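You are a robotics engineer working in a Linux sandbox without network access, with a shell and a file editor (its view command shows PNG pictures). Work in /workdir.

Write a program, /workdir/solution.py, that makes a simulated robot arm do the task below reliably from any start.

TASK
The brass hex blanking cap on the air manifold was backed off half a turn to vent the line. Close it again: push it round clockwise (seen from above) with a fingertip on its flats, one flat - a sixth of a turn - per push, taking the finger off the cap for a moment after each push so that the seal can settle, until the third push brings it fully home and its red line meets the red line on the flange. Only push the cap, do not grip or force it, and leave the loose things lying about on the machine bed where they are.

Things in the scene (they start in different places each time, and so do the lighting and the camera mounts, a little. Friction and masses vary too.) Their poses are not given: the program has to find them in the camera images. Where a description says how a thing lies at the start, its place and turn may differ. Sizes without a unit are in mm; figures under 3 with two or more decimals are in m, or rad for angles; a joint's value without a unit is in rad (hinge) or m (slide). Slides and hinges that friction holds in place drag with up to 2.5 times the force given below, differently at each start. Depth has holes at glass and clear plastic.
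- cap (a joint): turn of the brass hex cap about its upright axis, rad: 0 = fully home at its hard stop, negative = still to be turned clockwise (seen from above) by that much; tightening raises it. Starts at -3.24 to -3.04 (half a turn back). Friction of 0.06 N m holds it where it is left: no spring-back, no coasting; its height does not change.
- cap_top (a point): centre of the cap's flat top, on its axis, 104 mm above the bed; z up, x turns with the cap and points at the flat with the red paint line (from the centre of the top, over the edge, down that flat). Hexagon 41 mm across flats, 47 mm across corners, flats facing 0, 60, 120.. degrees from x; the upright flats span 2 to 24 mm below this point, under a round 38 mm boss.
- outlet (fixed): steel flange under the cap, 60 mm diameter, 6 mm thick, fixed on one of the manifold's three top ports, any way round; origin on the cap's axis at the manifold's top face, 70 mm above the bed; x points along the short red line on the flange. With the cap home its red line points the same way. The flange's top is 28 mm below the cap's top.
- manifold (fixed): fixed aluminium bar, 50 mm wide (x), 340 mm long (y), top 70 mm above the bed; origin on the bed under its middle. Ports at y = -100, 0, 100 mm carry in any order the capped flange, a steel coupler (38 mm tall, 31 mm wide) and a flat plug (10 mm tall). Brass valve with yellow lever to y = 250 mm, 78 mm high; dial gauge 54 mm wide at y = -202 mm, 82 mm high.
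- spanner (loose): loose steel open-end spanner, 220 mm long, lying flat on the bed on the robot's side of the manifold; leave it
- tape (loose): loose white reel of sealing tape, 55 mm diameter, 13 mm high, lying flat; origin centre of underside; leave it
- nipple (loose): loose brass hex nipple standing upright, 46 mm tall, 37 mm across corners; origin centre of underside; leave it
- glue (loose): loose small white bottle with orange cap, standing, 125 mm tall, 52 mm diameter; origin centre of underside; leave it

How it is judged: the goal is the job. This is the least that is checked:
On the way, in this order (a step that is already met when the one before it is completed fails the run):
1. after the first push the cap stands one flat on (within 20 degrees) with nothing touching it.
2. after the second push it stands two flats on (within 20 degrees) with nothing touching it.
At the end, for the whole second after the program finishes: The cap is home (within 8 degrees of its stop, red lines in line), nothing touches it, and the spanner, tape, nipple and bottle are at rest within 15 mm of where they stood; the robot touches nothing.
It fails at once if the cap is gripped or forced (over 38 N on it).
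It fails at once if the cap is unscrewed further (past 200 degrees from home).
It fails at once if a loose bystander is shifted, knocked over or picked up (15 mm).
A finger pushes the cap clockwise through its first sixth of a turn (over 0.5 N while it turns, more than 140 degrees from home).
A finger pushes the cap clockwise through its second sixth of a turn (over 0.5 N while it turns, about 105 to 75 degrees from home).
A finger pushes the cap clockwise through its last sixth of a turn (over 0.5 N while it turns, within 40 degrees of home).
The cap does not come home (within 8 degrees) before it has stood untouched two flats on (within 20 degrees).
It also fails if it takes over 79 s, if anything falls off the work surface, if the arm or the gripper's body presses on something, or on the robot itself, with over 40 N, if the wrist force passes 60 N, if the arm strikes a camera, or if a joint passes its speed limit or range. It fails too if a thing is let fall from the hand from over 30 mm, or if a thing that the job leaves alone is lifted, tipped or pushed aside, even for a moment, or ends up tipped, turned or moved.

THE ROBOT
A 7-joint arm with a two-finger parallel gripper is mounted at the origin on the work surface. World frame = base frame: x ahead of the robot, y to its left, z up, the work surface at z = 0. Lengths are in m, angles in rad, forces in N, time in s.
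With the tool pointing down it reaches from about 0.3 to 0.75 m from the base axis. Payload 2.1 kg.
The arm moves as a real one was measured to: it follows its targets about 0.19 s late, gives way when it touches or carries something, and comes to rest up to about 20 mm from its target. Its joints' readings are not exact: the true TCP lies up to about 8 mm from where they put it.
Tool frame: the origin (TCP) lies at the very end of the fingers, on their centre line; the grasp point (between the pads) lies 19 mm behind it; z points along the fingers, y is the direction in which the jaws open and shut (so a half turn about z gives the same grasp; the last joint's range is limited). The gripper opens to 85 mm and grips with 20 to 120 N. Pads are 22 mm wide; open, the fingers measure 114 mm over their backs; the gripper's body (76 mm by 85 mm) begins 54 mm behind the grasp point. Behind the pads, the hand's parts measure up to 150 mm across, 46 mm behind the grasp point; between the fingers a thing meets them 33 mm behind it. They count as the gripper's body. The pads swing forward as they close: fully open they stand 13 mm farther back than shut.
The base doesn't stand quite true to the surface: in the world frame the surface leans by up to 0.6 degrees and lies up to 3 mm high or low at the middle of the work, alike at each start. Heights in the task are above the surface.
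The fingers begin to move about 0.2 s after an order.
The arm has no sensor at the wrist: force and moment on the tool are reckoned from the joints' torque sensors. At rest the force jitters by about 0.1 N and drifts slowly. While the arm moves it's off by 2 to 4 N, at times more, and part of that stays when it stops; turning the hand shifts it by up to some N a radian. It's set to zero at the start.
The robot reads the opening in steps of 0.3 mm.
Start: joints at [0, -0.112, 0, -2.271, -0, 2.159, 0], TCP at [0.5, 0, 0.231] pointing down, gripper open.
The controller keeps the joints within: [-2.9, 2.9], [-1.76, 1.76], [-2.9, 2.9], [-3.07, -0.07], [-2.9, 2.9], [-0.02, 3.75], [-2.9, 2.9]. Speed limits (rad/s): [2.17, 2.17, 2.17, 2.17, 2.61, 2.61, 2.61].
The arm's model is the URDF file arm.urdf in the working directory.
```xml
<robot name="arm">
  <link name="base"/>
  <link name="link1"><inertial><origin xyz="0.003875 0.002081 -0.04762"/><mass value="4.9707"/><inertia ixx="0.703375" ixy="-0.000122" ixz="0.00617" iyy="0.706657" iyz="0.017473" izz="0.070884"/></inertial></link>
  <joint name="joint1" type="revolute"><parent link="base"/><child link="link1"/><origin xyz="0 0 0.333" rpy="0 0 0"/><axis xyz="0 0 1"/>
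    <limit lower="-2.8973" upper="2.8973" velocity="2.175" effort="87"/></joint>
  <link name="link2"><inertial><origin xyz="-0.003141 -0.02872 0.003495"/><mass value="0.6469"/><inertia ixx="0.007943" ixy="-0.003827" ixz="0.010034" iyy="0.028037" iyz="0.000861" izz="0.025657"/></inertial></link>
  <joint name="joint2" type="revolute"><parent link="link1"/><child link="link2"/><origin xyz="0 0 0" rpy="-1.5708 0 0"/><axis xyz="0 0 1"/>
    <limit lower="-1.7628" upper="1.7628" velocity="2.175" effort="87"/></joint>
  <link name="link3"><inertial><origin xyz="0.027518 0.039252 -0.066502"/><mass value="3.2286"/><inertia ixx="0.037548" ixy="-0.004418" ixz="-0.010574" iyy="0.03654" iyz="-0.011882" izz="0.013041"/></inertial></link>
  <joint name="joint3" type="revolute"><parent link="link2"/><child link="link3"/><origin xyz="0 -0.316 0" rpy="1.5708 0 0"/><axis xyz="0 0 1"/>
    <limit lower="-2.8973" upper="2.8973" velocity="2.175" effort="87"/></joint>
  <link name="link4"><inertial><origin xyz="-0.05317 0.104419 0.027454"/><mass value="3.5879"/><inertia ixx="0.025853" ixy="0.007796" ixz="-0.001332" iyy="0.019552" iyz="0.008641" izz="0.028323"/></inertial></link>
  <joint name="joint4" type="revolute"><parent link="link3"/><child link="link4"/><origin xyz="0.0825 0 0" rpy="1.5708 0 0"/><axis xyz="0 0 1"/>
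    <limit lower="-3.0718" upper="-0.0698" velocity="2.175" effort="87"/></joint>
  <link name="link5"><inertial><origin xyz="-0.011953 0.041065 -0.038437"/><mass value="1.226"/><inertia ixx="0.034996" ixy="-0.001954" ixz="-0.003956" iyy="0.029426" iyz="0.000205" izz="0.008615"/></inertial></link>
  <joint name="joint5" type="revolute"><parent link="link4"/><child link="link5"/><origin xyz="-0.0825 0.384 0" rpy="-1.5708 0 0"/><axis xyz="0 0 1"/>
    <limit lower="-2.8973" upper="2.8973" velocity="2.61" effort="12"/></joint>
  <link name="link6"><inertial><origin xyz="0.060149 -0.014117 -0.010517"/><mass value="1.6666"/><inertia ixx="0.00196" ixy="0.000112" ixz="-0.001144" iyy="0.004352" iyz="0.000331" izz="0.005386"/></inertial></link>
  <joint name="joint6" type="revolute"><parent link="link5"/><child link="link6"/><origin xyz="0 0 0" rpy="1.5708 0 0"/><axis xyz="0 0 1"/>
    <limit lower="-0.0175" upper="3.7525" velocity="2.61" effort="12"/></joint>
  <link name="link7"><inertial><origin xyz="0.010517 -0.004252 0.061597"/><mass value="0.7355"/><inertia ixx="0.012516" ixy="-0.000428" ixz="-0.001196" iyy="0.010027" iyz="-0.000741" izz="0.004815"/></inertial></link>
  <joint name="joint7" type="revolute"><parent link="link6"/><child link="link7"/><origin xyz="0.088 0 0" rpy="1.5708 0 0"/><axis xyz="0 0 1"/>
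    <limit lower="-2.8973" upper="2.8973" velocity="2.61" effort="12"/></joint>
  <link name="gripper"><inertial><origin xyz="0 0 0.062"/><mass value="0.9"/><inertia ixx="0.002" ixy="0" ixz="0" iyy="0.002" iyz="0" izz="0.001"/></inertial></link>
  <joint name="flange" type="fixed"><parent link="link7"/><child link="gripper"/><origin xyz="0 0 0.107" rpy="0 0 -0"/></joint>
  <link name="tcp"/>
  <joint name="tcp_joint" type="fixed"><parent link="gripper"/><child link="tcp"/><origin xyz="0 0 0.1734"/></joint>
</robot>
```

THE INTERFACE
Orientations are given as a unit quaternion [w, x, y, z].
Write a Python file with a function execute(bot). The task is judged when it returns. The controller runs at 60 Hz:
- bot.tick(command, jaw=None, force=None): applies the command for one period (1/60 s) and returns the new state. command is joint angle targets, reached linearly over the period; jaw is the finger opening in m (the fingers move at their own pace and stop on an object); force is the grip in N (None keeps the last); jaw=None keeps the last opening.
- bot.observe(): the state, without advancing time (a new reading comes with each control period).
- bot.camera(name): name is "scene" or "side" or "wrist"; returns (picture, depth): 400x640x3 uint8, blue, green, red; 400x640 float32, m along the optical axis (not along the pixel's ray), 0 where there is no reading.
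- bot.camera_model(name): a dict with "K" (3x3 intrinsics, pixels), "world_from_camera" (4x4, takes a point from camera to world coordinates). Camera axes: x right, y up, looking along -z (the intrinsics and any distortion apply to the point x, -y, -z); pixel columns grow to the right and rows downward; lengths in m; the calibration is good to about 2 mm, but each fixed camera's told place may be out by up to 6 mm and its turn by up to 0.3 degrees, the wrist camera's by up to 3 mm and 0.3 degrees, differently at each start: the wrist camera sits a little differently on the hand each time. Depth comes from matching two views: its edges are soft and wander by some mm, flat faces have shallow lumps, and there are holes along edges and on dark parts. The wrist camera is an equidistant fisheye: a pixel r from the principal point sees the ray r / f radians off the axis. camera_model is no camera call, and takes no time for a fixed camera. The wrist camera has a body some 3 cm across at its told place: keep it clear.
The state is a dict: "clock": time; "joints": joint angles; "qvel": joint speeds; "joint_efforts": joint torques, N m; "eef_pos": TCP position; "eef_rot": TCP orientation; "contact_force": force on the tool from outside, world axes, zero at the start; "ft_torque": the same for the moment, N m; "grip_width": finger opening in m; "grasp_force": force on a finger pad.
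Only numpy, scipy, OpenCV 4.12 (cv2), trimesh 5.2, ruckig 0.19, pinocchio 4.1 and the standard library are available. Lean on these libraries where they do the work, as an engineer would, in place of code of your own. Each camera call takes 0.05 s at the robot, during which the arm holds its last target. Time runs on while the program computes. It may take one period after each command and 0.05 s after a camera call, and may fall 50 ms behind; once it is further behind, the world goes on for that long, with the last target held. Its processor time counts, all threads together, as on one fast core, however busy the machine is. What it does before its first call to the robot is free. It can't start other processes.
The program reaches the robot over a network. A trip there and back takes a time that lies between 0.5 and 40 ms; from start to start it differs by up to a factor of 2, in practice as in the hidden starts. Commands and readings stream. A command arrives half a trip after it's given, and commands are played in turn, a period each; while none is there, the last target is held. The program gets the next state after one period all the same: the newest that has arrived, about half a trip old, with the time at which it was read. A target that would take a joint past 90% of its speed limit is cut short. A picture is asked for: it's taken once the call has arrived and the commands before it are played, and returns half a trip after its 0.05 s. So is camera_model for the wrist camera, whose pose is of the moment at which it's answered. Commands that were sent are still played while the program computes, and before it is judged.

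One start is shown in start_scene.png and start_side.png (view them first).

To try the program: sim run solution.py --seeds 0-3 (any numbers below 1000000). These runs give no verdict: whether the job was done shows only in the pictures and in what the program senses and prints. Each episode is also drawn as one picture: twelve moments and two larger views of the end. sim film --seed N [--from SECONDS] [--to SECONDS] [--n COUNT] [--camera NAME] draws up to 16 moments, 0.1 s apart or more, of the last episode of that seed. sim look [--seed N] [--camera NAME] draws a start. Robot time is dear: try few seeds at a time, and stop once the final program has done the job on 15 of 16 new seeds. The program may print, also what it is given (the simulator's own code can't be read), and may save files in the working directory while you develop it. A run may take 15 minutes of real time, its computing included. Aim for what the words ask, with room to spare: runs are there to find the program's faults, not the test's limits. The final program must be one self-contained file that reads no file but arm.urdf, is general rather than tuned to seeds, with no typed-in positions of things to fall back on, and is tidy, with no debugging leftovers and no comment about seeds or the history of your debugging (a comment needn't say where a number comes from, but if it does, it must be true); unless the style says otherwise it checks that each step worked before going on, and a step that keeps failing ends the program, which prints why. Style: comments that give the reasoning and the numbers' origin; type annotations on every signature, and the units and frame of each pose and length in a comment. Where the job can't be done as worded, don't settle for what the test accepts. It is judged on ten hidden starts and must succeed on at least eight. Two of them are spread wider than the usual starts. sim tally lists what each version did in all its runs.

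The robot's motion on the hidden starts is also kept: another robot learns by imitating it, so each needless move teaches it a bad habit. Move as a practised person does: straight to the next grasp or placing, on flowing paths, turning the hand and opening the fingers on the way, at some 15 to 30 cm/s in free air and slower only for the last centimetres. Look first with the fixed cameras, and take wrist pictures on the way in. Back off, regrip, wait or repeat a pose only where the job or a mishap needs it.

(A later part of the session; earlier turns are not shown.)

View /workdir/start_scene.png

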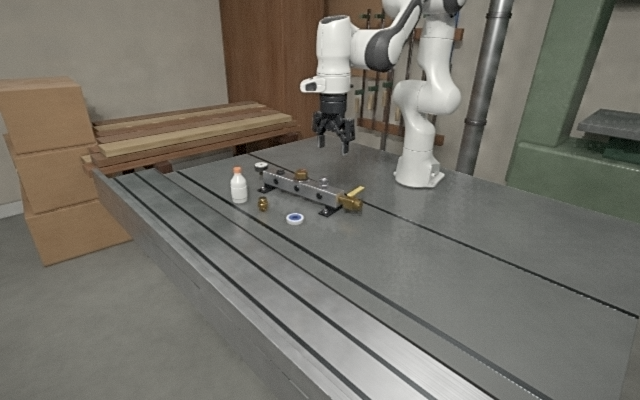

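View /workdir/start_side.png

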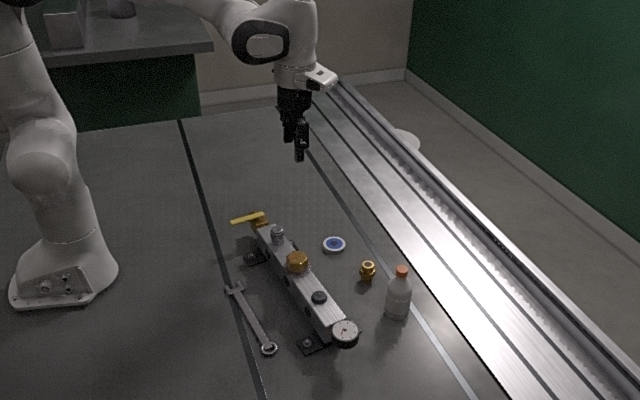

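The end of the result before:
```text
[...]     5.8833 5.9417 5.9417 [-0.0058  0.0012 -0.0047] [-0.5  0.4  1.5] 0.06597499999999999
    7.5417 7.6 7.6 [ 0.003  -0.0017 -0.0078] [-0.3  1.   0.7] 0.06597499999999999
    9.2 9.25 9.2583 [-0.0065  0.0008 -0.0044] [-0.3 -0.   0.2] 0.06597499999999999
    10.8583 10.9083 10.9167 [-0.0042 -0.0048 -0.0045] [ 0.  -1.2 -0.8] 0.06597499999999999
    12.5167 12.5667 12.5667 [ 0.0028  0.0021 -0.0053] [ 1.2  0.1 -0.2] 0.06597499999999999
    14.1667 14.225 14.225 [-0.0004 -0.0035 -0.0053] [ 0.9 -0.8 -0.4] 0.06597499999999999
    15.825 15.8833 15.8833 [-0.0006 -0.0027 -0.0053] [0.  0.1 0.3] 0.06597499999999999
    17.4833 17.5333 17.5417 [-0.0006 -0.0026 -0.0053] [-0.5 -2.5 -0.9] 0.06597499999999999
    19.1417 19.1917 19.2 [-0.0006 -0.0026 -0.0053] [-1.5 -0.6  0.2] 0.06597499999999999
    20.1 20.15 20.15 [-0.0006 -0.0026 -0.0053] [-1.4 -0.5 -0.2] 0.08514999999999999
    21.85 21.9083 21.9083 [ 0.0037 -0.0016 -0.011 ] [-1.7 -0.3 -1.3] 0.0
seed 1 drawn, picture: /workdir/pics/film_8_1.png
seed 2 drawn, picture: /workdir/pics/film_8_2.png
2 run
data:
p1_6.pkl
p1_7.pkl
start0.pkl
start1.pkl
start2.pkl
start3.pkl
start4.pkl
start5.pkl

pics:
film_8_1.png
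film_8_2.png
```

```bash
cd /workdir; python -c "import matplotlib" ; cat > v2.py <<'E'
import pickle,cv2,numpy as np
np.set_printoptions(precision=4,suppress=True,linewidth=200)
for k in range(6): print(k,pickle.load(open(f'data/start{k}.pkl','rb'))['side'][2]['world_from_camera'][0,3])
L=[]
for f in (6,7):
    log,pics=pickle.load(open(f'data/p1_{f}.pkl','rb'))
    L+=[pics[i][0] for i in (0,1,9,12)]
    if f==6:
      for i in range(0,len(log),8):
        q,x,s=log[i];print(round(s['clock'],2),x,((s['joints']-q)*1000).round(1),((s['eef_pos']-x[:3])*1000).round(1),s['contact_force'].round(1),round(s['grasp_force'],2),round(s['grip_width'],4))
cv2.imwrite('w.png',np.vstack([np.hstack([L[i],L[i+4]]) for i in range(4)]))
E
python v2.py
```

View /workdir/w.png

View /workdir/pics/film_8_1.png

```text
0 0.18410861498118755
1 0.18482848491711082
2 0.181265667933287
3 0.16437814664938327
4 0.16645447059021384
5 0.19947029154409485
0.17 [ 0.5   -0.     0.231  0.   ] [ 0.   8.3 -0.   1.1  0.  -0.8  0. ] [-0.6 -0.  -3.7] [ 0.  -0.1 -0.2] 0.0 0.0855
0.31 [ 0.5006 -0.0001  0.2302  0.0103] [ 0.1  5.7 -0.   0.4  0.  -2.6 10.4] [-1.2  0.1 -2.9] [ 0.   0.2 -0.1] 0.0 0.0855
0.44 [ 0.5032 -0.0004  0.2266  0.0581] [  0.7  -6.3  -0.   -3.4   0.  -10.9  57.9] [-3.8  0.4  0.7] [-0.2 -0.1  0.1] 0.0 0.0767
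0.57 [ 0.5085 -0.001   0.2193  0.153 ] [  1.9 -27.2  -0.  -11.2   0.  -27.1 124.2] [-9.5  1.   6.4] [ 0.2 -0.3  0.8] 0.0 0.066
0.71 [ 0.516  -0.0018  0.2092  0.2864] [  3.5 -50.3   0.  -23.3  -0.  -39.2 183.3] [-15.3   1.8  11.8] [-0.2  0.   0.2] 0.0 0.066
0.84 [ 0.5245 -0.0027  0.1976  0.4384] [  5.2 -67.4   0.  -38.    0.  -39.5 220.1] [-19.5   2.7  14.4] [0.1 1.  1. ] 0.0 0.066
0.97 [ 0.5326 -0.0036  0.1865  0.584 ] [  6.7 -72.1  -0.1 -47.2   0.  -34.9 224.8] [-21.2   3.5  13.9] [-0.2  2.5  0.8] 0.0 0.066
1.11 [ 0.5391 -0.0044  0.1776  0.7001] [  6.7 -63.   -0.4 -46.7   0.  -27.5 195.7] [-19.8   3.5  10.7] [0.6 1.7 0.5] 0.0 0.066
1.24 [ 0.5431 -0.0048  0.1722  0.7716] [  5.7 -43.7  -0.5 -38.5   0.  -18.8 141. ] [-16.4   2.8   5.2] [1.4 2.6 0.8] 0.0 0.066
1.38 [ 0.5445 -0.005   0.1701  0.7981] [  4.8 -21.   -0.6 -26.5   0.  -10.9  78.9] [-12.1   2.3  -1. ] [1.  2.3 1.7] 0.0 0.066
1.51 [ 0.5447 -0.005   0.17    0.8   ] [  4.6  -4.3  -0.6 -16.2   0.   -6.9  35.8] [-8.9  2.2 -5.2] [1.  2.1 1.7] 0.0 0.066
1.64 [ 0.5447 -0.005   0.17    0.8   ] [  4.6   1.1  -0.6 -11.4  -0.   -6.7  21.5] [-7.4  2.2 -6. ] [1.4 2.6 1.4] 0.0 0.066
1.77 [ 0.5447 -0.005   0.17    0.8   ] [ 4.6  1.1 -0.6 -9.9  0.  -6.7 17.9] [-6.7  2.2 -5.4] [1.1 2.3 1.3] 0.0 0.066
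1.91 [ 0.5447 -0.005   0.17    0.8   ] [ 4.6  1.1 -0.6 -9.4  0.  -6.7 17. ] [-6.5  2.2 -5.2] [1.1 2.1 1.4] 0.0 0.066
2.04 [ 0.5447 -0.005   0.17    0.8   ] [ 4.6  1.1 -0.6 -9.4  0.  -6.7 16.7] [-6.5  2.2 -5.2] [0.9 2.3 1.3] 0.0 0.066
2.17 [ 0.5447 -0.005   0.17    0.8   ] [ 4.6  1.1 -0.6 -9.4  0.  -6.7 16.7] [-6.5  2.2 -5.2] [0.9 2.3 1.5] 0.0 0.066
2.31 [ 0.5447 -0.005   0.17    0.8   ] [ 4.6  1.1 -0.6 -9.4  0.  -6.7 16.7] [-6.5  2.2 -5.2] [0.9 2.3 1.3] 0.0 0.066
2.44 [ 0.5447 -0.005   0.17    0.8   ] [ 4.6  1.1 -0.6 -9.4  0.  -6.7 16.7] [-6.5  2.2 -5.2] [0.7 2.4 1.2] 0.0 0.066
2.64 [ 0.5447 -0.005   0.1688  0.8177] [ 4.6 -0.7 -0.6 -8.2  0.  -9.7 34.4] [-6.5  2.2 -4. ] [0.9 2.3 1.3] 0.0 0.066
2.77 [ 0.5447 -0.005   0.1614  0.9232] [  4.6 -11.9  -0.6  -1.7   0.  -27.5 126.4] [-6.5  2.2  3.4] [0.5 2.3 1.2] 0.0 0.066
2.91 [ 0.5447 -0.005   0.1494  1.0944] [  4.6 -26.4  -0.6   8.    0.  -50.3 221.6] [-5.6  2.2 13.4] [0.2 2.6 1.5] 0.0 0.066
3.04 [ 0.5447 -0.005   0.1391  1.2418] [  4.6 -27.3  -0.6  14.9   0.  -56.3 226.6] [-3.5  2.2 16.2] [1.2 3.4 1.7] 0.0 0.066
3.17 [ 0.5447 -0.005   0.1351  1.2984] [  4.3 -10.7  -0.7  13.7   0.  -40.2 135.7] [-2.5  2.   8.1] [1.5 3.8 0.7] 0.0 0.066
3.31 [ 0.5447 -0.005   0.135   1.3   ] [  4.1   8.7  -0.7  12.    0.  -23.8  51.2] [-2.4  1.9 -1.8] [ 1.1  4.  -0.1] 0.0 0.066
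3.44 [ 0.5447 -0.005   0.135   1.3   ] [  4.1  16.   -0.7  12.    0.  -18.9  25. ] [-2.5  1.9 -5.4] [0.6 4.  0.5] 0.0 0.066
3.58 [ 0.5447 -0.005   0.135   1.3   ] [  4.1  16.1  -0.7  12.    0.  -18.4  18.4] [-2.4  1.9 -5.4] [1.3 4.2 0.9] 0.0 0.066
3.71 [ 0.5447 -0.005   0.135   1.3   ] [  4.1  16.1  -0.7  12.    0.  -18.2  16.8] [-2.4  1.9 -5.4] [1.2 4.5 0.4] 0.0 0.066
3.84 [ 0.5447 -0.005   0.135   1.3   ] [  4.1  16.1  -0.7  12.    0.  -18.2  16.4] [-2.4  1.9 -5.4] [1.  4.3 0.6] 0.0 0.066
3.98 [ 0.5447 -0.005   0.135   1.3   ] [  4.1  16.1  -0.7  12.    0.  -18.2  16.3] [-2.4  1.9 -5.4] [0.9 4.5 0.5] 0.0 0.066
4.11 [ 0.5447 -0.005   0.135   1.3   ] [  4.1  16.1  -0.7  12.    0.  -18.2  16.3] [-2.4  1.9 -5.4] [1.3 4.6 0.5] 0.0 0.066
4.3 [ 0.5447 -0.005   0.135   1.3   ] [  4.1  16.1  -0.7  12.    0.  -18.2  16.3] [-2.4  1.9 -5.4] [0.7 4.6 0.5] 0.0 0.066
4.43 [ 0.545 -0.005  0.135  1.3  ] [  4.1  15.2  -0.7  10.8   0.  -17.9  16.3] [-2.7  1.9 -5.4] [1.  4.5 0.5] 0.0 0.066
4.57 [ 0.5464 -0.005   0.135   1.3   ] [  4.   11.4  -0.7   5.5   0.  -16.3  16.2] [-4.1  1.9 -5.4] [0.9 4.7 0.3] 0.0 0.066
4.7 [ 0.5493 -0.005   0.135   1.3   ] [  4.    4.1  -0.7  -4.8   0.  -13.   16.2] [-6.9  1.9 -5.3] [0.6 4.4 0.4] 0.0 0.066
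4.83 [ 0.5531 -0.005   0.135   1.3   ] [  3.9  -5.8  -0.7 -18.8   0.   -8.1  16.1] [-10.4   1.9  -5.2] [0.8 4.6 0.5] 0.0 0.066
4.97 [ 0.5572 -0.005   0.135   1.3   ] [  3.9 -16.1  -0.7 -31.4   0.   -3.6  16.1] [-13.3   1.8  -4.4] [ 0.4  4.1 -0.1] 0.0 0.066
5.1 [ 0.5609 -0.005   0.135   1.3   ] [  3.8 -21.4  -0.7 -36.4   0.    0.5  16. ] [-13.6   1.8  -3.2] [0.5 4.6 0.1] 0.0 0.066
5.23 [ 0.5634 -0.005   0.135   1.3   ] [  3.8 -19.6  -0.7 -33.9   0.    3.3  16. ] [-11.9   1.8  -2.9] [0.6 5.2 1. ] 0.0 0.066
5.37 [ 0.5645 -0.005   0.135   1.3   ] [  3.8 -13.1  -0.7 -27.    0.    4.6  15.9] [-9.4  1.8 -3.5] [0.7 4.9 1.3] 0.0 0.066
5.5 [ 0.5647 -0.005   0.135   1.3   ] [  3.7  -6.4  -0.7 -19.8   0.    4.7  15.9] [-7.1  1.8 -4.2] [0.6 4.3 1.2] 0.0 0.066
5.63 [ 0.5647 -0.005   0.135   1.3   ] [  3.7  -2.9  -0.7 -16.2   0.    4.7  15.9] [-6.1  1.8 -4.7] [0.5 4.5 1.3] 0.0 0.066
5.77 [ 0.5647 -0.005   0.135   1.3   ] [  3.7  -2.2  -0.7 -15.4   0.    4.7  15.9] [-5.8  1.8 -4.8] [-0.1  4.5  1.3] 0.0 0.066
5.97 [ 0.5647 -0.005   0.135   1.3   ] [  3.8  -2.2  -0.7 -15.2   0.    4.7  15.9] [-5.7  1.8 -4.7] [-0.1  4.6  1.4] 0.0 0.066
6.1 [ 0.564 -0.005  0.135  1.3  ] [  3.8  -0.5  -0.7 -12.8   0.    4.   15.9] [-5.1  1.8 -4.7] [-0.   4.5  1.6] 0.0 0.066
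6.23 [ 0.5611 -0.005   0.135   1.3   ] [ 3.8  7.1 -0.7 -1.9  0.   0.7 16. ] [-2.1  1.8 -4.7] [0.3 4.5 1.1] 0.0 0.066
6.37 [ 0.5554 -0.005   0.135   1.3   ] [ 3.9 21.8 -0.7 19.1  0.  -5.5 16.1] [ 3.5  1.8 -4.7] [-0.   4.2  1.2] 0.0 0.066
6.5 [ 0.5478 -0.005   0.135   1.3   ] [  4.   41.6  -0.7  46.4   0.  -13.7  16.2] [10.9  1.8 -5. ] [0.6 4.2 1.6] 0.0 0.066
6.63 [ 0.5395 -0.005   0.135   1.3   ] [  4.2  62.1  -0.7  69.    0.  -22.1  16.3] [15.7  1.8 -7.4] [2.2 4.6 1.3] 0.0 0.066
6.77 [ 0.5322 -0.005   0.135   1.3   ] [  4.3  72.5  -0.7  77.3   0.  -29.   16.5] [ 16.    1.8 -10. ] [2.  4.  1.2] 0.0 0.066
6.9 [ 0.5272 -0.005   0.135   1.3   ] [  4.4  68.8  -0.7  70.8   0.  -29.7  16.5] [ 13.4   1.9 -10.4] [2.2 4.6 0.3] 0.0 0.066
7.03 [ 0.525 -0.005  0.135  1.3  ] [  4.4  56.   -0.7  55.4   0.  -27.3  16.5] [ 9.   1.9 -9.4] [3.  4.4 0.4] 0.0 0.066
7.17 [ 0.5247 -0.005   0.135   1.3   ] [  4.4  42.6  -0.7  40.1   0.  -24.6  16.4] [ 4.7  1.9 -8.2] [2.2 3.9 0.2] 0.0 0.066
7.3 [ 0.5247 -0.005   0.135   1.3   ] [  4.4  35.5  -0.7  32.3   0.  -23.1  16.4] [ 2.7  1.9 -7.5] [2.  3.7 0.1] 0.0 0.066
7.43 [ 0.5247 -0.005   0.135   1.3   ] [  4.4  34.   -0.7  30.3   0.  -22.3  16.4] [ 2.2  1.9 -7.4] [2.3 3.8 0.7] 0.0 0.066
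7.63 [ 0.5247 -0.005   0.135   1.3   ] [  4.4  34.   -0.7  29.9   0.  -21.9  16.4] [ 2.1  1.9 -7.6] [2.  3.9 0.5] 0.0 0.066
7.77 [ 0.525 -0.005  0.135  1.3  ] [  4.4  33.2  -0.7  28.7   0.  -21.6  16.4] [ 1.8  1.9 -7.6] [2.  3.8 0.6] 0.0 0.066
7.9 [ 0.5264 -0.005   0.135   1.3   ] [  4.4  29.4  -0.7  23.6   0.  -20.2  16.4] [ 0.3  1.9 -7.6] [2.  3.7 0.5] 0.0 0.066
8.03 [ 0.5293 -0.005   0.135   1.3   ] [  4.3  22.   -0.7  13.6   0.  -17.   16.3] [-2.4  1.9 -7.5] [2.1 3.5 0.7] 0.0 0.066
8.17 [ 0.5331 -0.005   0.135   1.3   ] [  4.3  12.1  -0.7   0.    0.  -12.4  16.3] [-5.9  1.9 -7.4] [2.  3.8 0.7] 0.0 0.066
8.3 [ 0.5372 -0.005   0.135   1.3   ] [  4.2   1.4  -0.7 -14.6   0.   -7.   16.2] [-9.6  1.9 -7.3] [1.7 3.6 0.8] 0.0 0.066
8.43 [ 0.5409 -0.005   0.135   1.3   ] [  4.1  -8.   -0.7 -24.8   0.   -3.4  16.1] [-11.8   1.9  -6.2] [1.2 3.9 0.2] 0.0 0.066
8.57 [ 0.5434 -0.005   0.135   1.3   ] [  4.1 -13.7  -0.7 -27.8   0.   -0.8  16.1] [-11.4   1.9  -4.1] [0.5 3.6 0.7] 0.0 0.066
8.7 [ 0.5445 -0.005   0.135   1.3   ] [  4.1 -12.6  -0.7 -24.2   0.    0.3  16.1] [-9.5  1.9 -3.2] [0.2 3.7 0.9] 0.0 0.066
8.83 [ 0.5447 -0.005   0.135   1.3   ] [  4.1  -7.6  -0.7 -18.5   0.    0.5  16.1] [-7.6  1.9 -3.5] [0.1 3.9 1.2] 0.0 0.066
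8.97 [ 0.5447 -0.005   0.135   1.3   ] [  4.1  -3.7  -0.7 -15.1   0.    0.5  16.1] [-6.7  1.9 -4.2] [0.2 3.9 1.1] 0.0 0.066
9.1 [ 0.5447 -0.005   0.135   1.3   ] [  4.1  -2.3  -0.7 -14.    0.    0.5  16.1] [-6.4  1.9 -4.5] [0.1 3.9 1. ] 0.0 0.066
9.3 [ 0.5447 -0.005   0.135   1.3   ] [  4.1  -2.2  -0.7 -13.8   0.    0.5  16.1] [-6.3  1.9 -4.5] [0.3 3.9 1.2] 0.0 0.066
9.43 [ 0.5447 -0.0047  0.135   1.3   ] [  3.5  -2.2  -0.7 -13.7   0.    0.5  15.5] [-6.3  1.6 -4.4] [0.4 3.9 1.1] 0.0 0.066
9.57 [ 0.5447 -0.0032  0.135   1.3   ] [  0.8  -2.1  -0.7 -13.7   0.    0.5  12.8] [-6.3  0.1 -4.4] [0.3 3.7 1.1] 0.0 0.066
9.7 [ 0.5447 -0.0004  0.135   1.3   ] [ -4.4  -2.1  -0.7 -13.7   0.    0.5   7.6] [-6.3 -2.7 -4.4] [0.1 3.9 1.1] 0.0 0.066
9.83 [0.5447 0.0034 0.135  1.3   ] [-11.2  -2.1  -0.7 -13.7   0.    0.5   0.6] [-6.3 -6.4 -4.4] [0.3 3.6 1.1] 0.0 0.066
9.97 [0.5447 0.0076 0.135  1.3   ] [-15.3  -2.2  -0.7 -13.8   0.    0.5  -7. ] [-6.3 -8.7 -4.4] [0.2 3.  0.4] 0.0 0.066
10.1 [0.5447 0.0112 0.135  1.3   ] [-14.9  -2.4  -0.7 -14.    0.    0.6 -13.7] [-6.3 -8.5 -4.4] [0.6 3.  0.5] 0.0 0.066
10.23 [0.5447 0.0137 0.135  1.3   ] [-11.9  -2.6  -0.7 -14.2   0.    0.6 -18.3] [-6.3 -7.  -4.4] [1.3 2.7 0.6] 0.0 0.066
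10.37 [0.5447 0.0148 0.135  1.3   ] [ -8.5  -2.6  -0.7 -14.2   0.    0.7 -20.4] [-6.3 -5.1 -4.4] [1.4 2.8 0.4] 0.0 0.066
10.5 [0.5447 0.015  0.135  1.3   ] [ -6.1  -2.6  -0.7 -14.2   0.    0.7 -20.7] [-6.3 -3.8 -4.4] [1.5 3.  0.9] 0.0 0.066
10.63 [0.5447 0.015  0.135  1.3   ] [ -5.6  -2.6  -0.7 -14.2   0.    0.7 -20.7] [-6.3 -3.6 -4.4] [1.6 3.  0.7] 0.0 0.066
10.77 [0.5447 0.015  0.135  1.3   ] [ -5.6  -2.6  -0.7 -14.2   0.    0.7 -20.7] [-6.3 -3.6 -4.4] [1.8 2.8 0.7] 0.0 0.066
10.97 [0.5447 0.015  0.135  1.3   ] [ -5.6  -2.6  -0.7 -14.2   0.    0.7 -20.7] [-6.3 -3.6 -4.3] [1.7 3.  0.8] 0.0 0.066
11.1 [0.5447 0.0144 0.135  1.3   ] [ -4.4  -2.6  -0.7 -14.1   0.    0.7 -19.5] [-6.3 -2.9 -4.3] [1.7 2.9 0.9] 0.0 0.066
11.23 [0.5447 0.0114 0.135  1.3   ] [  1.   -2.4  -0.7 -13.8   0.    0.6 -14.1] [-6.3  0.  -4.3] [1.7 2.8 0.8] 0.0 0.066
11.37 [0.5447 0.0058 0.135  1.3   ] [ 11.3  -2.2  -0.7 -13.5   0.    0.5  -3.7] [-6.3  5.7 -4.3] [1.8 3.1 0.7] 0.0 0.066
11.5 [ 0.5447 -0.0019  0.135   1.3   ] [ 22.5  -2.1  -0.7 -13.4   0.    0.5  10.4] [-6.2 11.8 -4.4] [1.9 3.7 0.7] 0.0 0.066
11.63 [ 0.5447 -0.0101  0.135   1.3   ] [ 27.2  -2.4  -0.7 -13.7   0.    0.5  25.5] [-6.2 14.4 -4.3] [1.7 4.2 0.4] 0.0 0.066
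11.77 [ 0.5447 -0.0174  0.135   1.3   ] [ 25.2  -2.8  -0.7 -14.4   0.    0.7  32.6] [-6.2 13.4 -4.3] [ 1.8  4.2 -0.6] 0.0 0.066
11.9 [ 0.5447 -0.0224  0.135   1.3   ] [ 18.7  -3.3  -0.7 -15.    0.    0.9  29. ] [-6.3  9.9 -4.3] [ 1.5  3.2 -0.3] 0.0 0.066
12.03 [ 0.5447 -0.0247  0.135   1.3   ] [ 10.9  -3.4  -0.7 -15.    0.    1.   22.3] [-6.3  5.8 -4.3] [ 1.9  2.5 -0.2] 0.0 0.066
12.17 [ 0.5447 -0.025   0.135   1.3   ] [  5.4  -3.2  -0.7 -14.7   0.    1.   17.3] [-6.3  2.8 -4.2] [ 1.7  2.7 -0.3] 0.0 0.066
12.3 [ 0.5447 -0.025   0.135   1.3   ] [  4.4  -3.   -0.7 -14.5   0.    1.   16.3] [-6.3  2.3 -4.3] [1.7 3.5 0.1] 0.0 0.066
12.43 [ 0.5447 -0.025   0.135   1.3   ] [  4.4  -2.9  -0.7 -14.5   0.    1.   16.3] [-6.3  2.3 -4.3] [1.6 2.8 0.1] 0.0 0.066
12.63 [ 0.5447 -0.025   0.135   1.3   ] [  4.4  -2.9  -0.7 -14.5   0.    1.   16.3] [-6.3  2.2 -4.3] [1.5 3.1 0.4] 0.0 0.066
12.77 [ 0.5447 -0.0247  0.135   1.3   ] [  3.8  -2.9  -0.7 -14.4   0.    1.   15.7] [-6.3  1.9 -4.3] [1.4 3.  0.3] 0.0 0.066
12.9 [ 0.5447 -0.0232  0.135   1.3   ] [  1.1  -2.7  -0.7 -14.2   0.    1.   13. ] [-6.3  0.5 -4.3] [1.6 3.2 0.2] 0.0 0.066
13.03 [ 0.5447 -0.0204  0.135   1.3   ] [ -4.1  -2.4  -0.7 -13.8   0.    0.8   7.8] [-6.3 -2.4 -4.3] [1.7 3.2 0.2] 0.0 0.066
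13.17 [ 0.5447 -0.0166  0.135   1.3   ] [-10.9  -2.1  -0.7 -13.3   0.    0.7   0.8] [-6.3 -6.1 -4.3] [1.4 3.1 0.4] 0.0 0.066
13.3 [ 0.5447 -0.0124  0.135   1.3   ] [-15.2  -1.8  -0.7 -12.9   0.    0.6  -6.8] [-6.2 -8.4 -4.3] [1.5 2.9 0.5] 0.0 0.066
13.43 [ 0.5447 -0.0088  0.135   1.3   ] [-14.8  -1.6  -0.7 -12.7   0.    0.5 -13.4] [-6.1 -8.3 -4.3] [1.8 2.6 0.8] 0.0 0.066
13.57 [ 0.5447 -0.0063  0.135   1.3   ] [-11.9  -1.5  -0.7 -12.5   0.    0.5 -18. ] [-5.9 -6.7 -4.3] [2.1 2.7 0.7] 0.0 0.066
13.7 [ 0.5447 -0.0052  0.135   1.3   ] [ -8.4  -1.5  -0.7 -12.5   0.    0.5 -20.1] [-5.9 -4.9 -4.3] [1.8 2.9 0.2] 0.0 0.066
13.83 [ 0.5447 -0.005   0.135   1.3   ] [ -6.   -1.5  -0.7 -12.5   0.    0.5 -20.4] [-5.9 -3.6 -4.3] [ 2.2  3.  -0.1] 0.0 0.066
13.97 [ 0.5447 -0.005   0.135   1.3   ] [ -5.5  -1.5  -0.7 -12.5   0.    0.5 -20.4] [-5.8 -3.3 -4.3] [ 1.8  3.  -0.4] 0.0 0.066
14.1 [ 0.5447 -0.005   0.135   1.3   ] [ -5.5  -1.5  -0.7 -12.5   0.    0.5 -20.4] [-5.9 -3.3 -4.3] [ 1.7  3.4 -0.1] 0.0 0.066
14.29 [ 0.5447 -0.005   0.135   1.3   ] [ -5.5  -1.5  -0.7 -12.5   0.    0.5 -20.4] [-5.8 -3.3 -4.3] [2.1 3.5 0. ] 0.0 0.066
14.43 [ 0.5447 -0.005   0.135   1.2734] [ -5.5  -1.5  -0.7 -12.5   0.    0.5 -47. ] [-5.8 -3.3 -4.3] [ 2.1  3.2 -0.3] 0.0 0.066
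14.56 [ 0.5447 -0.005   0.135   1.1583] [  -5.5   -1.5   -0.7  -12.5    0.     0.5 -145.9] [-5.8 -3.3 -4.3] [ 1.9  3.6 -0.1] 0.0 0.066
14.69 [ 0.5447 -0.005   0.135   0.9534] [  -5.5   -1.5   -0.7  -12.5    0.     0.5 -266.4] [-5.9 -3.3 -4.3] [ 2.1  3.2 -0.2] 0.0 0.066
14.82 [ 0.5447 -0.005   0.135   0.7069] [  -5.3   -1.5   -0.7  -12.5    0.     0.5 -344.3] [-5.8 -3.2 -4.3] [2.1 2.7 0.4] 0.0 0.066
14.96 [ 0.5447 -0.005   0.135   0.4858] [  -4.6   -1.5   -0.6  -12.5    0.     0.5 -340.9] [-5.8 -2.8 -4.3] [0.9 2.4 0.1] 0.0 0.066
15.09 [ 0.5447 -0.005   0.135   0.3459] [  -3.7   -1.5   -0.6  -12.5    0.     0.5 -257.2] [-5.8 -2.3 -4.3] [1.2 0.3 0.3] 0.0 0.066
15.22 [ 0.5447 -0.005   0.135   0.3012] [  -3.5   -1.5   -0.6  -12.5    0.     0.5 -136. ] [-5.8 -2.2 -4.3] [ 1.   0.3 -0.5] 0.0 0.066
15.36 [ 0.5447 -0.005   0.135   0.3   ] [ -3.5  -1.5  -0.6 -12.5   0.    0.5 -55.4] [-5.8 -2.2 -4.3] [ 1.1  0.2 -0.7] 0.0 0.066
15.49 [ 0.5447 -0.005   0.135   0.3   ] [ -3.5  -1.5  -0.6 -12.5   0.    0.5 -31.4] [-5.8 -2.2 -4.3] [ 1.2  0.1 -0.6] 0.0 0.066
15.62 [ 0.5447 -0.005   0.135   0.3   ] [ -3.5  -1.5  -0.6 -12.5   0.    0.5 -25.4] [-5.8 -2.2 -4.3] [ 1.1 -0.  -0.9] 0.0 0.066
15.76 [ 0.5447 -0.005   0.135   0.3   ] [ -3.5  -1.5  -0.6 -12.5   0.    0.5 -24. ] [-5.8 -2.2 -4.3] [ 0.9  0.1 -0.8] 0.0 0.066
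15.96 [ 0.5447 -0.005   0.135   0.3   ] [ -3.5  -1.5  -0.6 -12.5   0.    0.5 -23.6] [-5.8 -2.2 -4.3] [ 0.6  0.1 -0.7] 0.0 0.066
16.09 [ 0.5447 -0.005   0.135   0.2734] [ -3.5  -1.5  -0.6 -12.5   0.    0.5 -49.7] [-5.8 -2.2 -4.3] [ 0.7 -0.  -0.9] 0.0 0.066
16.23 [ 0.5447 -0.005   0.135   0.1583] [  -3.5   -1.5   -0.6  -12.5    0.     0.5 -145.8] [-5.8 -2.2 -4.3] [ 0.4  0.1 -0.5] 0.0 0.066
16.36 [ 0.5447 -0.005   0.135  -0.0466] [  -3.5   -1.5   -0.6  -12.5    0.     0.5 -265.4] [-5.8 -2.2 -4.3] [ 0.4 -0.  -0.7] 0.0 0.066
16.49 [ 0.5447 -0.005   0.135  -0.2931] [  -3.5   -1.5   -0.6  -12.5    0.     0.5 -343.1] [-5.8 -2.2 -4.3] [-0.  -0.  -0.2] 0.0 0.066
16.62 [ 0.5447 -0.005   0.135  -0.5142] [  -3.5   -1.5   -0.6  -12.5    0.     0.5 -340.2] [-5.8 -2.2 -4.3] [-0.6  0.4  0.5] 0.0 0.066
16.76 [ 0.5447 -0.005   0.135  -0.6541] [  -3.5   -1.5   -0.6  -12.5    0.     0.5 -257.1] [-5.8 -2.2 -4.3] [-1.  -0.5  0.4] 0.0 0.066
16.89 [ 0.5447 -0.005   0.135  -0.6988] [  -3.5   -1.5   -0.6  -12.4    0.     0.5 -135.9] [-5.8 -2.2 -4.3] [-1.2 -0.4  0. ] 0.0 0.066
17.02 [ 0.5447 -0.005   0.135  -0.7   ] [ -3.5  -1.5  -0.6 -12.5   0.    0.5 -55.3] [-5.8 -2.2 -4.3] [-2.2 -0.8  0.2] 0.0 0.066
17.16 [ 0.5447 -0.005   0.135  -0.7   ] [ -3.5  -1.5  -0.6 -12.5   0.    0.5 -31.4] [-5.8 -2.2 -4.3] [-1.9 -0.4  0.6] 0.0 0.066
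17.29 [ 0.5447 -0.005   0.135  -0.7   ] [ -3.5  -1.5  -0.6 -12.4   0.    0.5 -25.4] [-5.8 -2.2 -4.3] [-2.  -0.3  0.3] 0.0 0.066
17.43 [ 0.5447 -0.005   0.135  -0.7   ] [ -3.5  -1.5  -0.6 -12.5   0.    0.5 -23.9] [-5.8 -2.2 -4.3] [-2.  -0.2  0.2] 0.0 0.066
17.62 [ 0.5447 -0.005   0.135  -0.7   ] [ -3.5  -1.5  -0.6 -12.5   0.    0.5 -23.5] [-5.8 -2.2 -4.3] [-2.2 -0.1  0.5] 0.0 0.066
17.76 [ 0.5447 -0.005   0.135  -0.7266] [ -3.5  -1.5  -0.6 -12.4   0.    0.5 -49.7] [-5.8 -2.2 -4.3] [-1.9 -0.1  0.3] 0.0 0.066
17.89 [ 0.5447 -0.005   0.135  -0.8417] [  -3.5   -1.5   -0.6  -12.4    0.     0.5 -145.7] [-5.8 -2.2 -4.3] [-1.9  0.1  0.7] 0.0 0.066
18.02 [ 0.5447 -0.005   0.135  -1.0466] [  -3.5   -1.5   -0.6  -12.4    0.     0.5 -265.4] [-5.8 -2.2 -4.3] [-2.5  0.1  0.3] 0.0 0.066
18.16 [ 0.5447 -0.005   0.135  -1.2931] [  -3.5   -1.5   -0.6  -12.4    0.     0.5 -343.1] [-5.8 -2.2 -4.3] [-2.1 -0.9  0.8] 0.0 0.066
18.29 [ 0.5447 -0.005   0.135  -1.5142] [  -3.5   -1.5   -0.6  -12.5    0.     0.5 -340.1] [-5.8 -2.2 -4.3] [-2.  -1.1  0.1] 0.0 0.066
18.43 [ 0.5447 -0.005   0.135  -1.6541] [  -3.5   -1.5   -0.6  -12.5    0.     0.5 -257. ] [-5.8 -2.2 -4.3] [-3.7  0.   0.6] 0.0 0.066
18.56 [ 0.5447 -0.005   0.135  -1.6988] [  -3.5   -1.5   -0.6  -12.4    0.     0.5 -135.9] [-5.8 -2.2 -4.3] [-3.9 -0.  -0.1] 0.0 0.066
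18.69 [ 0.5447 -0.005   0.135  -1.7   ] [ -3.5  -1.5  -0.6 -12.5   0.    0.5 -55.3] [-5.8 -2.2 -4.3] [-3.   0.4  0.1] 0.0 0.066
18.82 [ 0.5447 -0.005   0.135  -1.7   ] [ -3.5  -1.5  -0.6 -12.5   0.    0.5 -31.3] [-5.8 -2.2 -4.3] [-2.9  0.2  0. ] 0.0 0.066
18.96 [ 0.5447 -0.005   0.135  -1.7   ] [ -3.5  -1.5  -0.6 -12.5   0.    0.5 -25.3] [-5.8 -2.2 -4.3] [-2.8 -0.2 -0.1] 0.0 0.066
19.09 [ 0.5447 -0.005   0.135  -1.7   ] [ -3.5  -1.5  -0.6 -12.4   0.    0.5 -23.8] [-5.8 -2.2 -4.3] [-3.1 -0.2 -0. ] 0.0 0.066
19.29 [ 0.5447 -0.005   0.135  -1.7   ] [ -3.5  -1.5  -0.6 -12.5   0.    0.5 -23.4] [-5.8 -2.2 -4.3] [-3.  -0.1 -0.2] 0.0 0.066
19.43 [ 0.5447 -0.005   0.135  -1.7   ] [ -3.5  -1.5  -0.6 -12.5   0.    0.5 -23.3] [-5.8 -2.2 -4.3] [-3.  -0.1  0. ] 0.0 0.066
19.56 [ 0.5447 -0.005   0.135  -1.7   ] [ -3.5  -1.5  -0.6 -12.4   0.    0.5 -23.3] [-5.8 -2.2 -4.3] [-3.  -0.2 -0. ] 0.0 0.0751
19.69 [ 0.5447 -0.005   0.135  -1.7   ] [ -3.5  -1.5  -0.6 -12.4   0.    0.5 -23.3] [-5.8 -2.2 -4.3] [-3.1 -0.3  0.2] 0.0 0.0848
19.82 [ 0.5447 -0.005   0.135  -1.7   ] [ -3.5  -1.5  -0.6 -12.4   0.    0.5 -23.3] [-5.8 -2.2 -4.3] [-3.2 -0.2 -0. ] 0.0 0.0851
19.96 [ 0.5447 -0.005   0.135  -1.7   ] [ -3.5  -1.5  -0.6 -12.5   0.    0.5 -23.3] [-5.8 -2.2 -4.3] [-3.2 -0.1  0.1] 0.0 0.0851
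20.09 [ 0.5447 -0.005   0.135  -1.7   ] [ -3.5  -1.5  -0.6 -12.5   0.    0.5 -23.3] [-5.8 -2.2 -4.3] [-2.9 -0.2 -0.2] 0.0 0.0851
20.29 [ 0.5447 -0.005   0.1351 -1.7   ] [ -3.5  -1.3  -0.6 -12.5   0.    0.8 -23.3] [-5.8 -2.2 -4.4] [-3.1 -0.1 -0.1] 0.0 0.0851
20.43 [ 0.5447 -0.005   0.1389 -1.7   ] [ -3.5   5.2  -0.6 -15.1   0.    9.8 -23.3] [-5.8 -2.2 -8.2] [-2.9 -0.2 -0.2] 0.0 0.0851
20.56 [ 0.5447 -0.005   0.1461 -1.7   ] [ -3.5  17.2  -0.6 -18.4   0.   26.9 -23.3] [ -4.9  -2.2 -14.6] [-3.5 -0.4 -0.4] 0.0 0.0715
20.69 [ 0.5447 -0.005   0.1499 -1.7   ] [ -3.5  23.4  -0.6 -14.7  -0.   36.  -23.3] [ -1.7  -2.2 -15.8] [-3.7 -0.8  0.4] 0.0 0.0523
20.82 [ 0.5447 -0.005   0.15   -1.7   ] [ -3.5  23.4  -0.6  -7.8   0.   35.9 -23.3] [  1.8  -2.3 -12.8] [-3.8 -0.5  0.7] 0.0 0.0318
20.96 [ 0.5447 -0.005   0.15   -1.7   ] [ -3.5  22.8  -0.6  -5.2   0.   34.9 -23.3] [  2.9  -2.3 -11.5] [-3.9 -0.3 -0.1] 0.0 0.0104
21.09 [ 0.5447 -0.005   0.15   -1.7   ] [ -3.5  22.7  -0.6  -5.1   0.   34.8 -23.3] [  3.   -2.3 -11.4] [-3.8 -0.4  0. ] 0.0 0.0
21.23 [ 0.5447 -0.005   0.15   -1.7   ] [ -3.5  22.7  -0.6  -5.1   0.   34.7 -23.3] [  2.9  -2.3 -11.4] [-3.9 -0.5 -0.1] 0.0 0.0
21.36 [ 0.5447 -0.005   0.15   -1.7   ] [ -3.5  22.7  -0.6  -5.1   0.   34.7 -23.3] [  2.9  -2.3 -11.4] [-3.8 -0.3 -0.1] 0.0 0.0
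21.49 [ 0.5447 -0.005   0.15   -1.7   ] [ -3.5  22.7  -0.6  -5.1   0.   34.7 -23.3] [  2.9  -2.3 -11.4] [-3.9 -0.4  0. ] 0.0 0.0
21.62 [ 0.5447 -0.005   0.15   -1.7   ] [ -3.5  22.7  -0.6  -5.1   0.   34.7 -23.3] [  2.9  -2.3 -11.4] [-3.9 -0.5 -0.1] 0.0 0.0
21.76 [ 0.5447 -0.005   0.15   -1.7   ] [ -3.5  22.7  -0.6  -5.1   0.   34.7 -23.3] [  2.9  -2.3 -11.4] [-4.  -0.3  0.3] 0.0 0.0
21.89 [ 0.5447 -0.005   0.15   -1.7   ] [ -3.5  22.7  -0.6  -5.1   0.   34.7 -23.3] [  2.9  -2.3 -11.4] [-3.8 -0.5 -0.1] 0.0 0.0
Traceback (most recent call last):
  File "<string>", line 1, in <module>
    import matplotlib
ModuleNotFoundError: No module named 'matplotlib'
```

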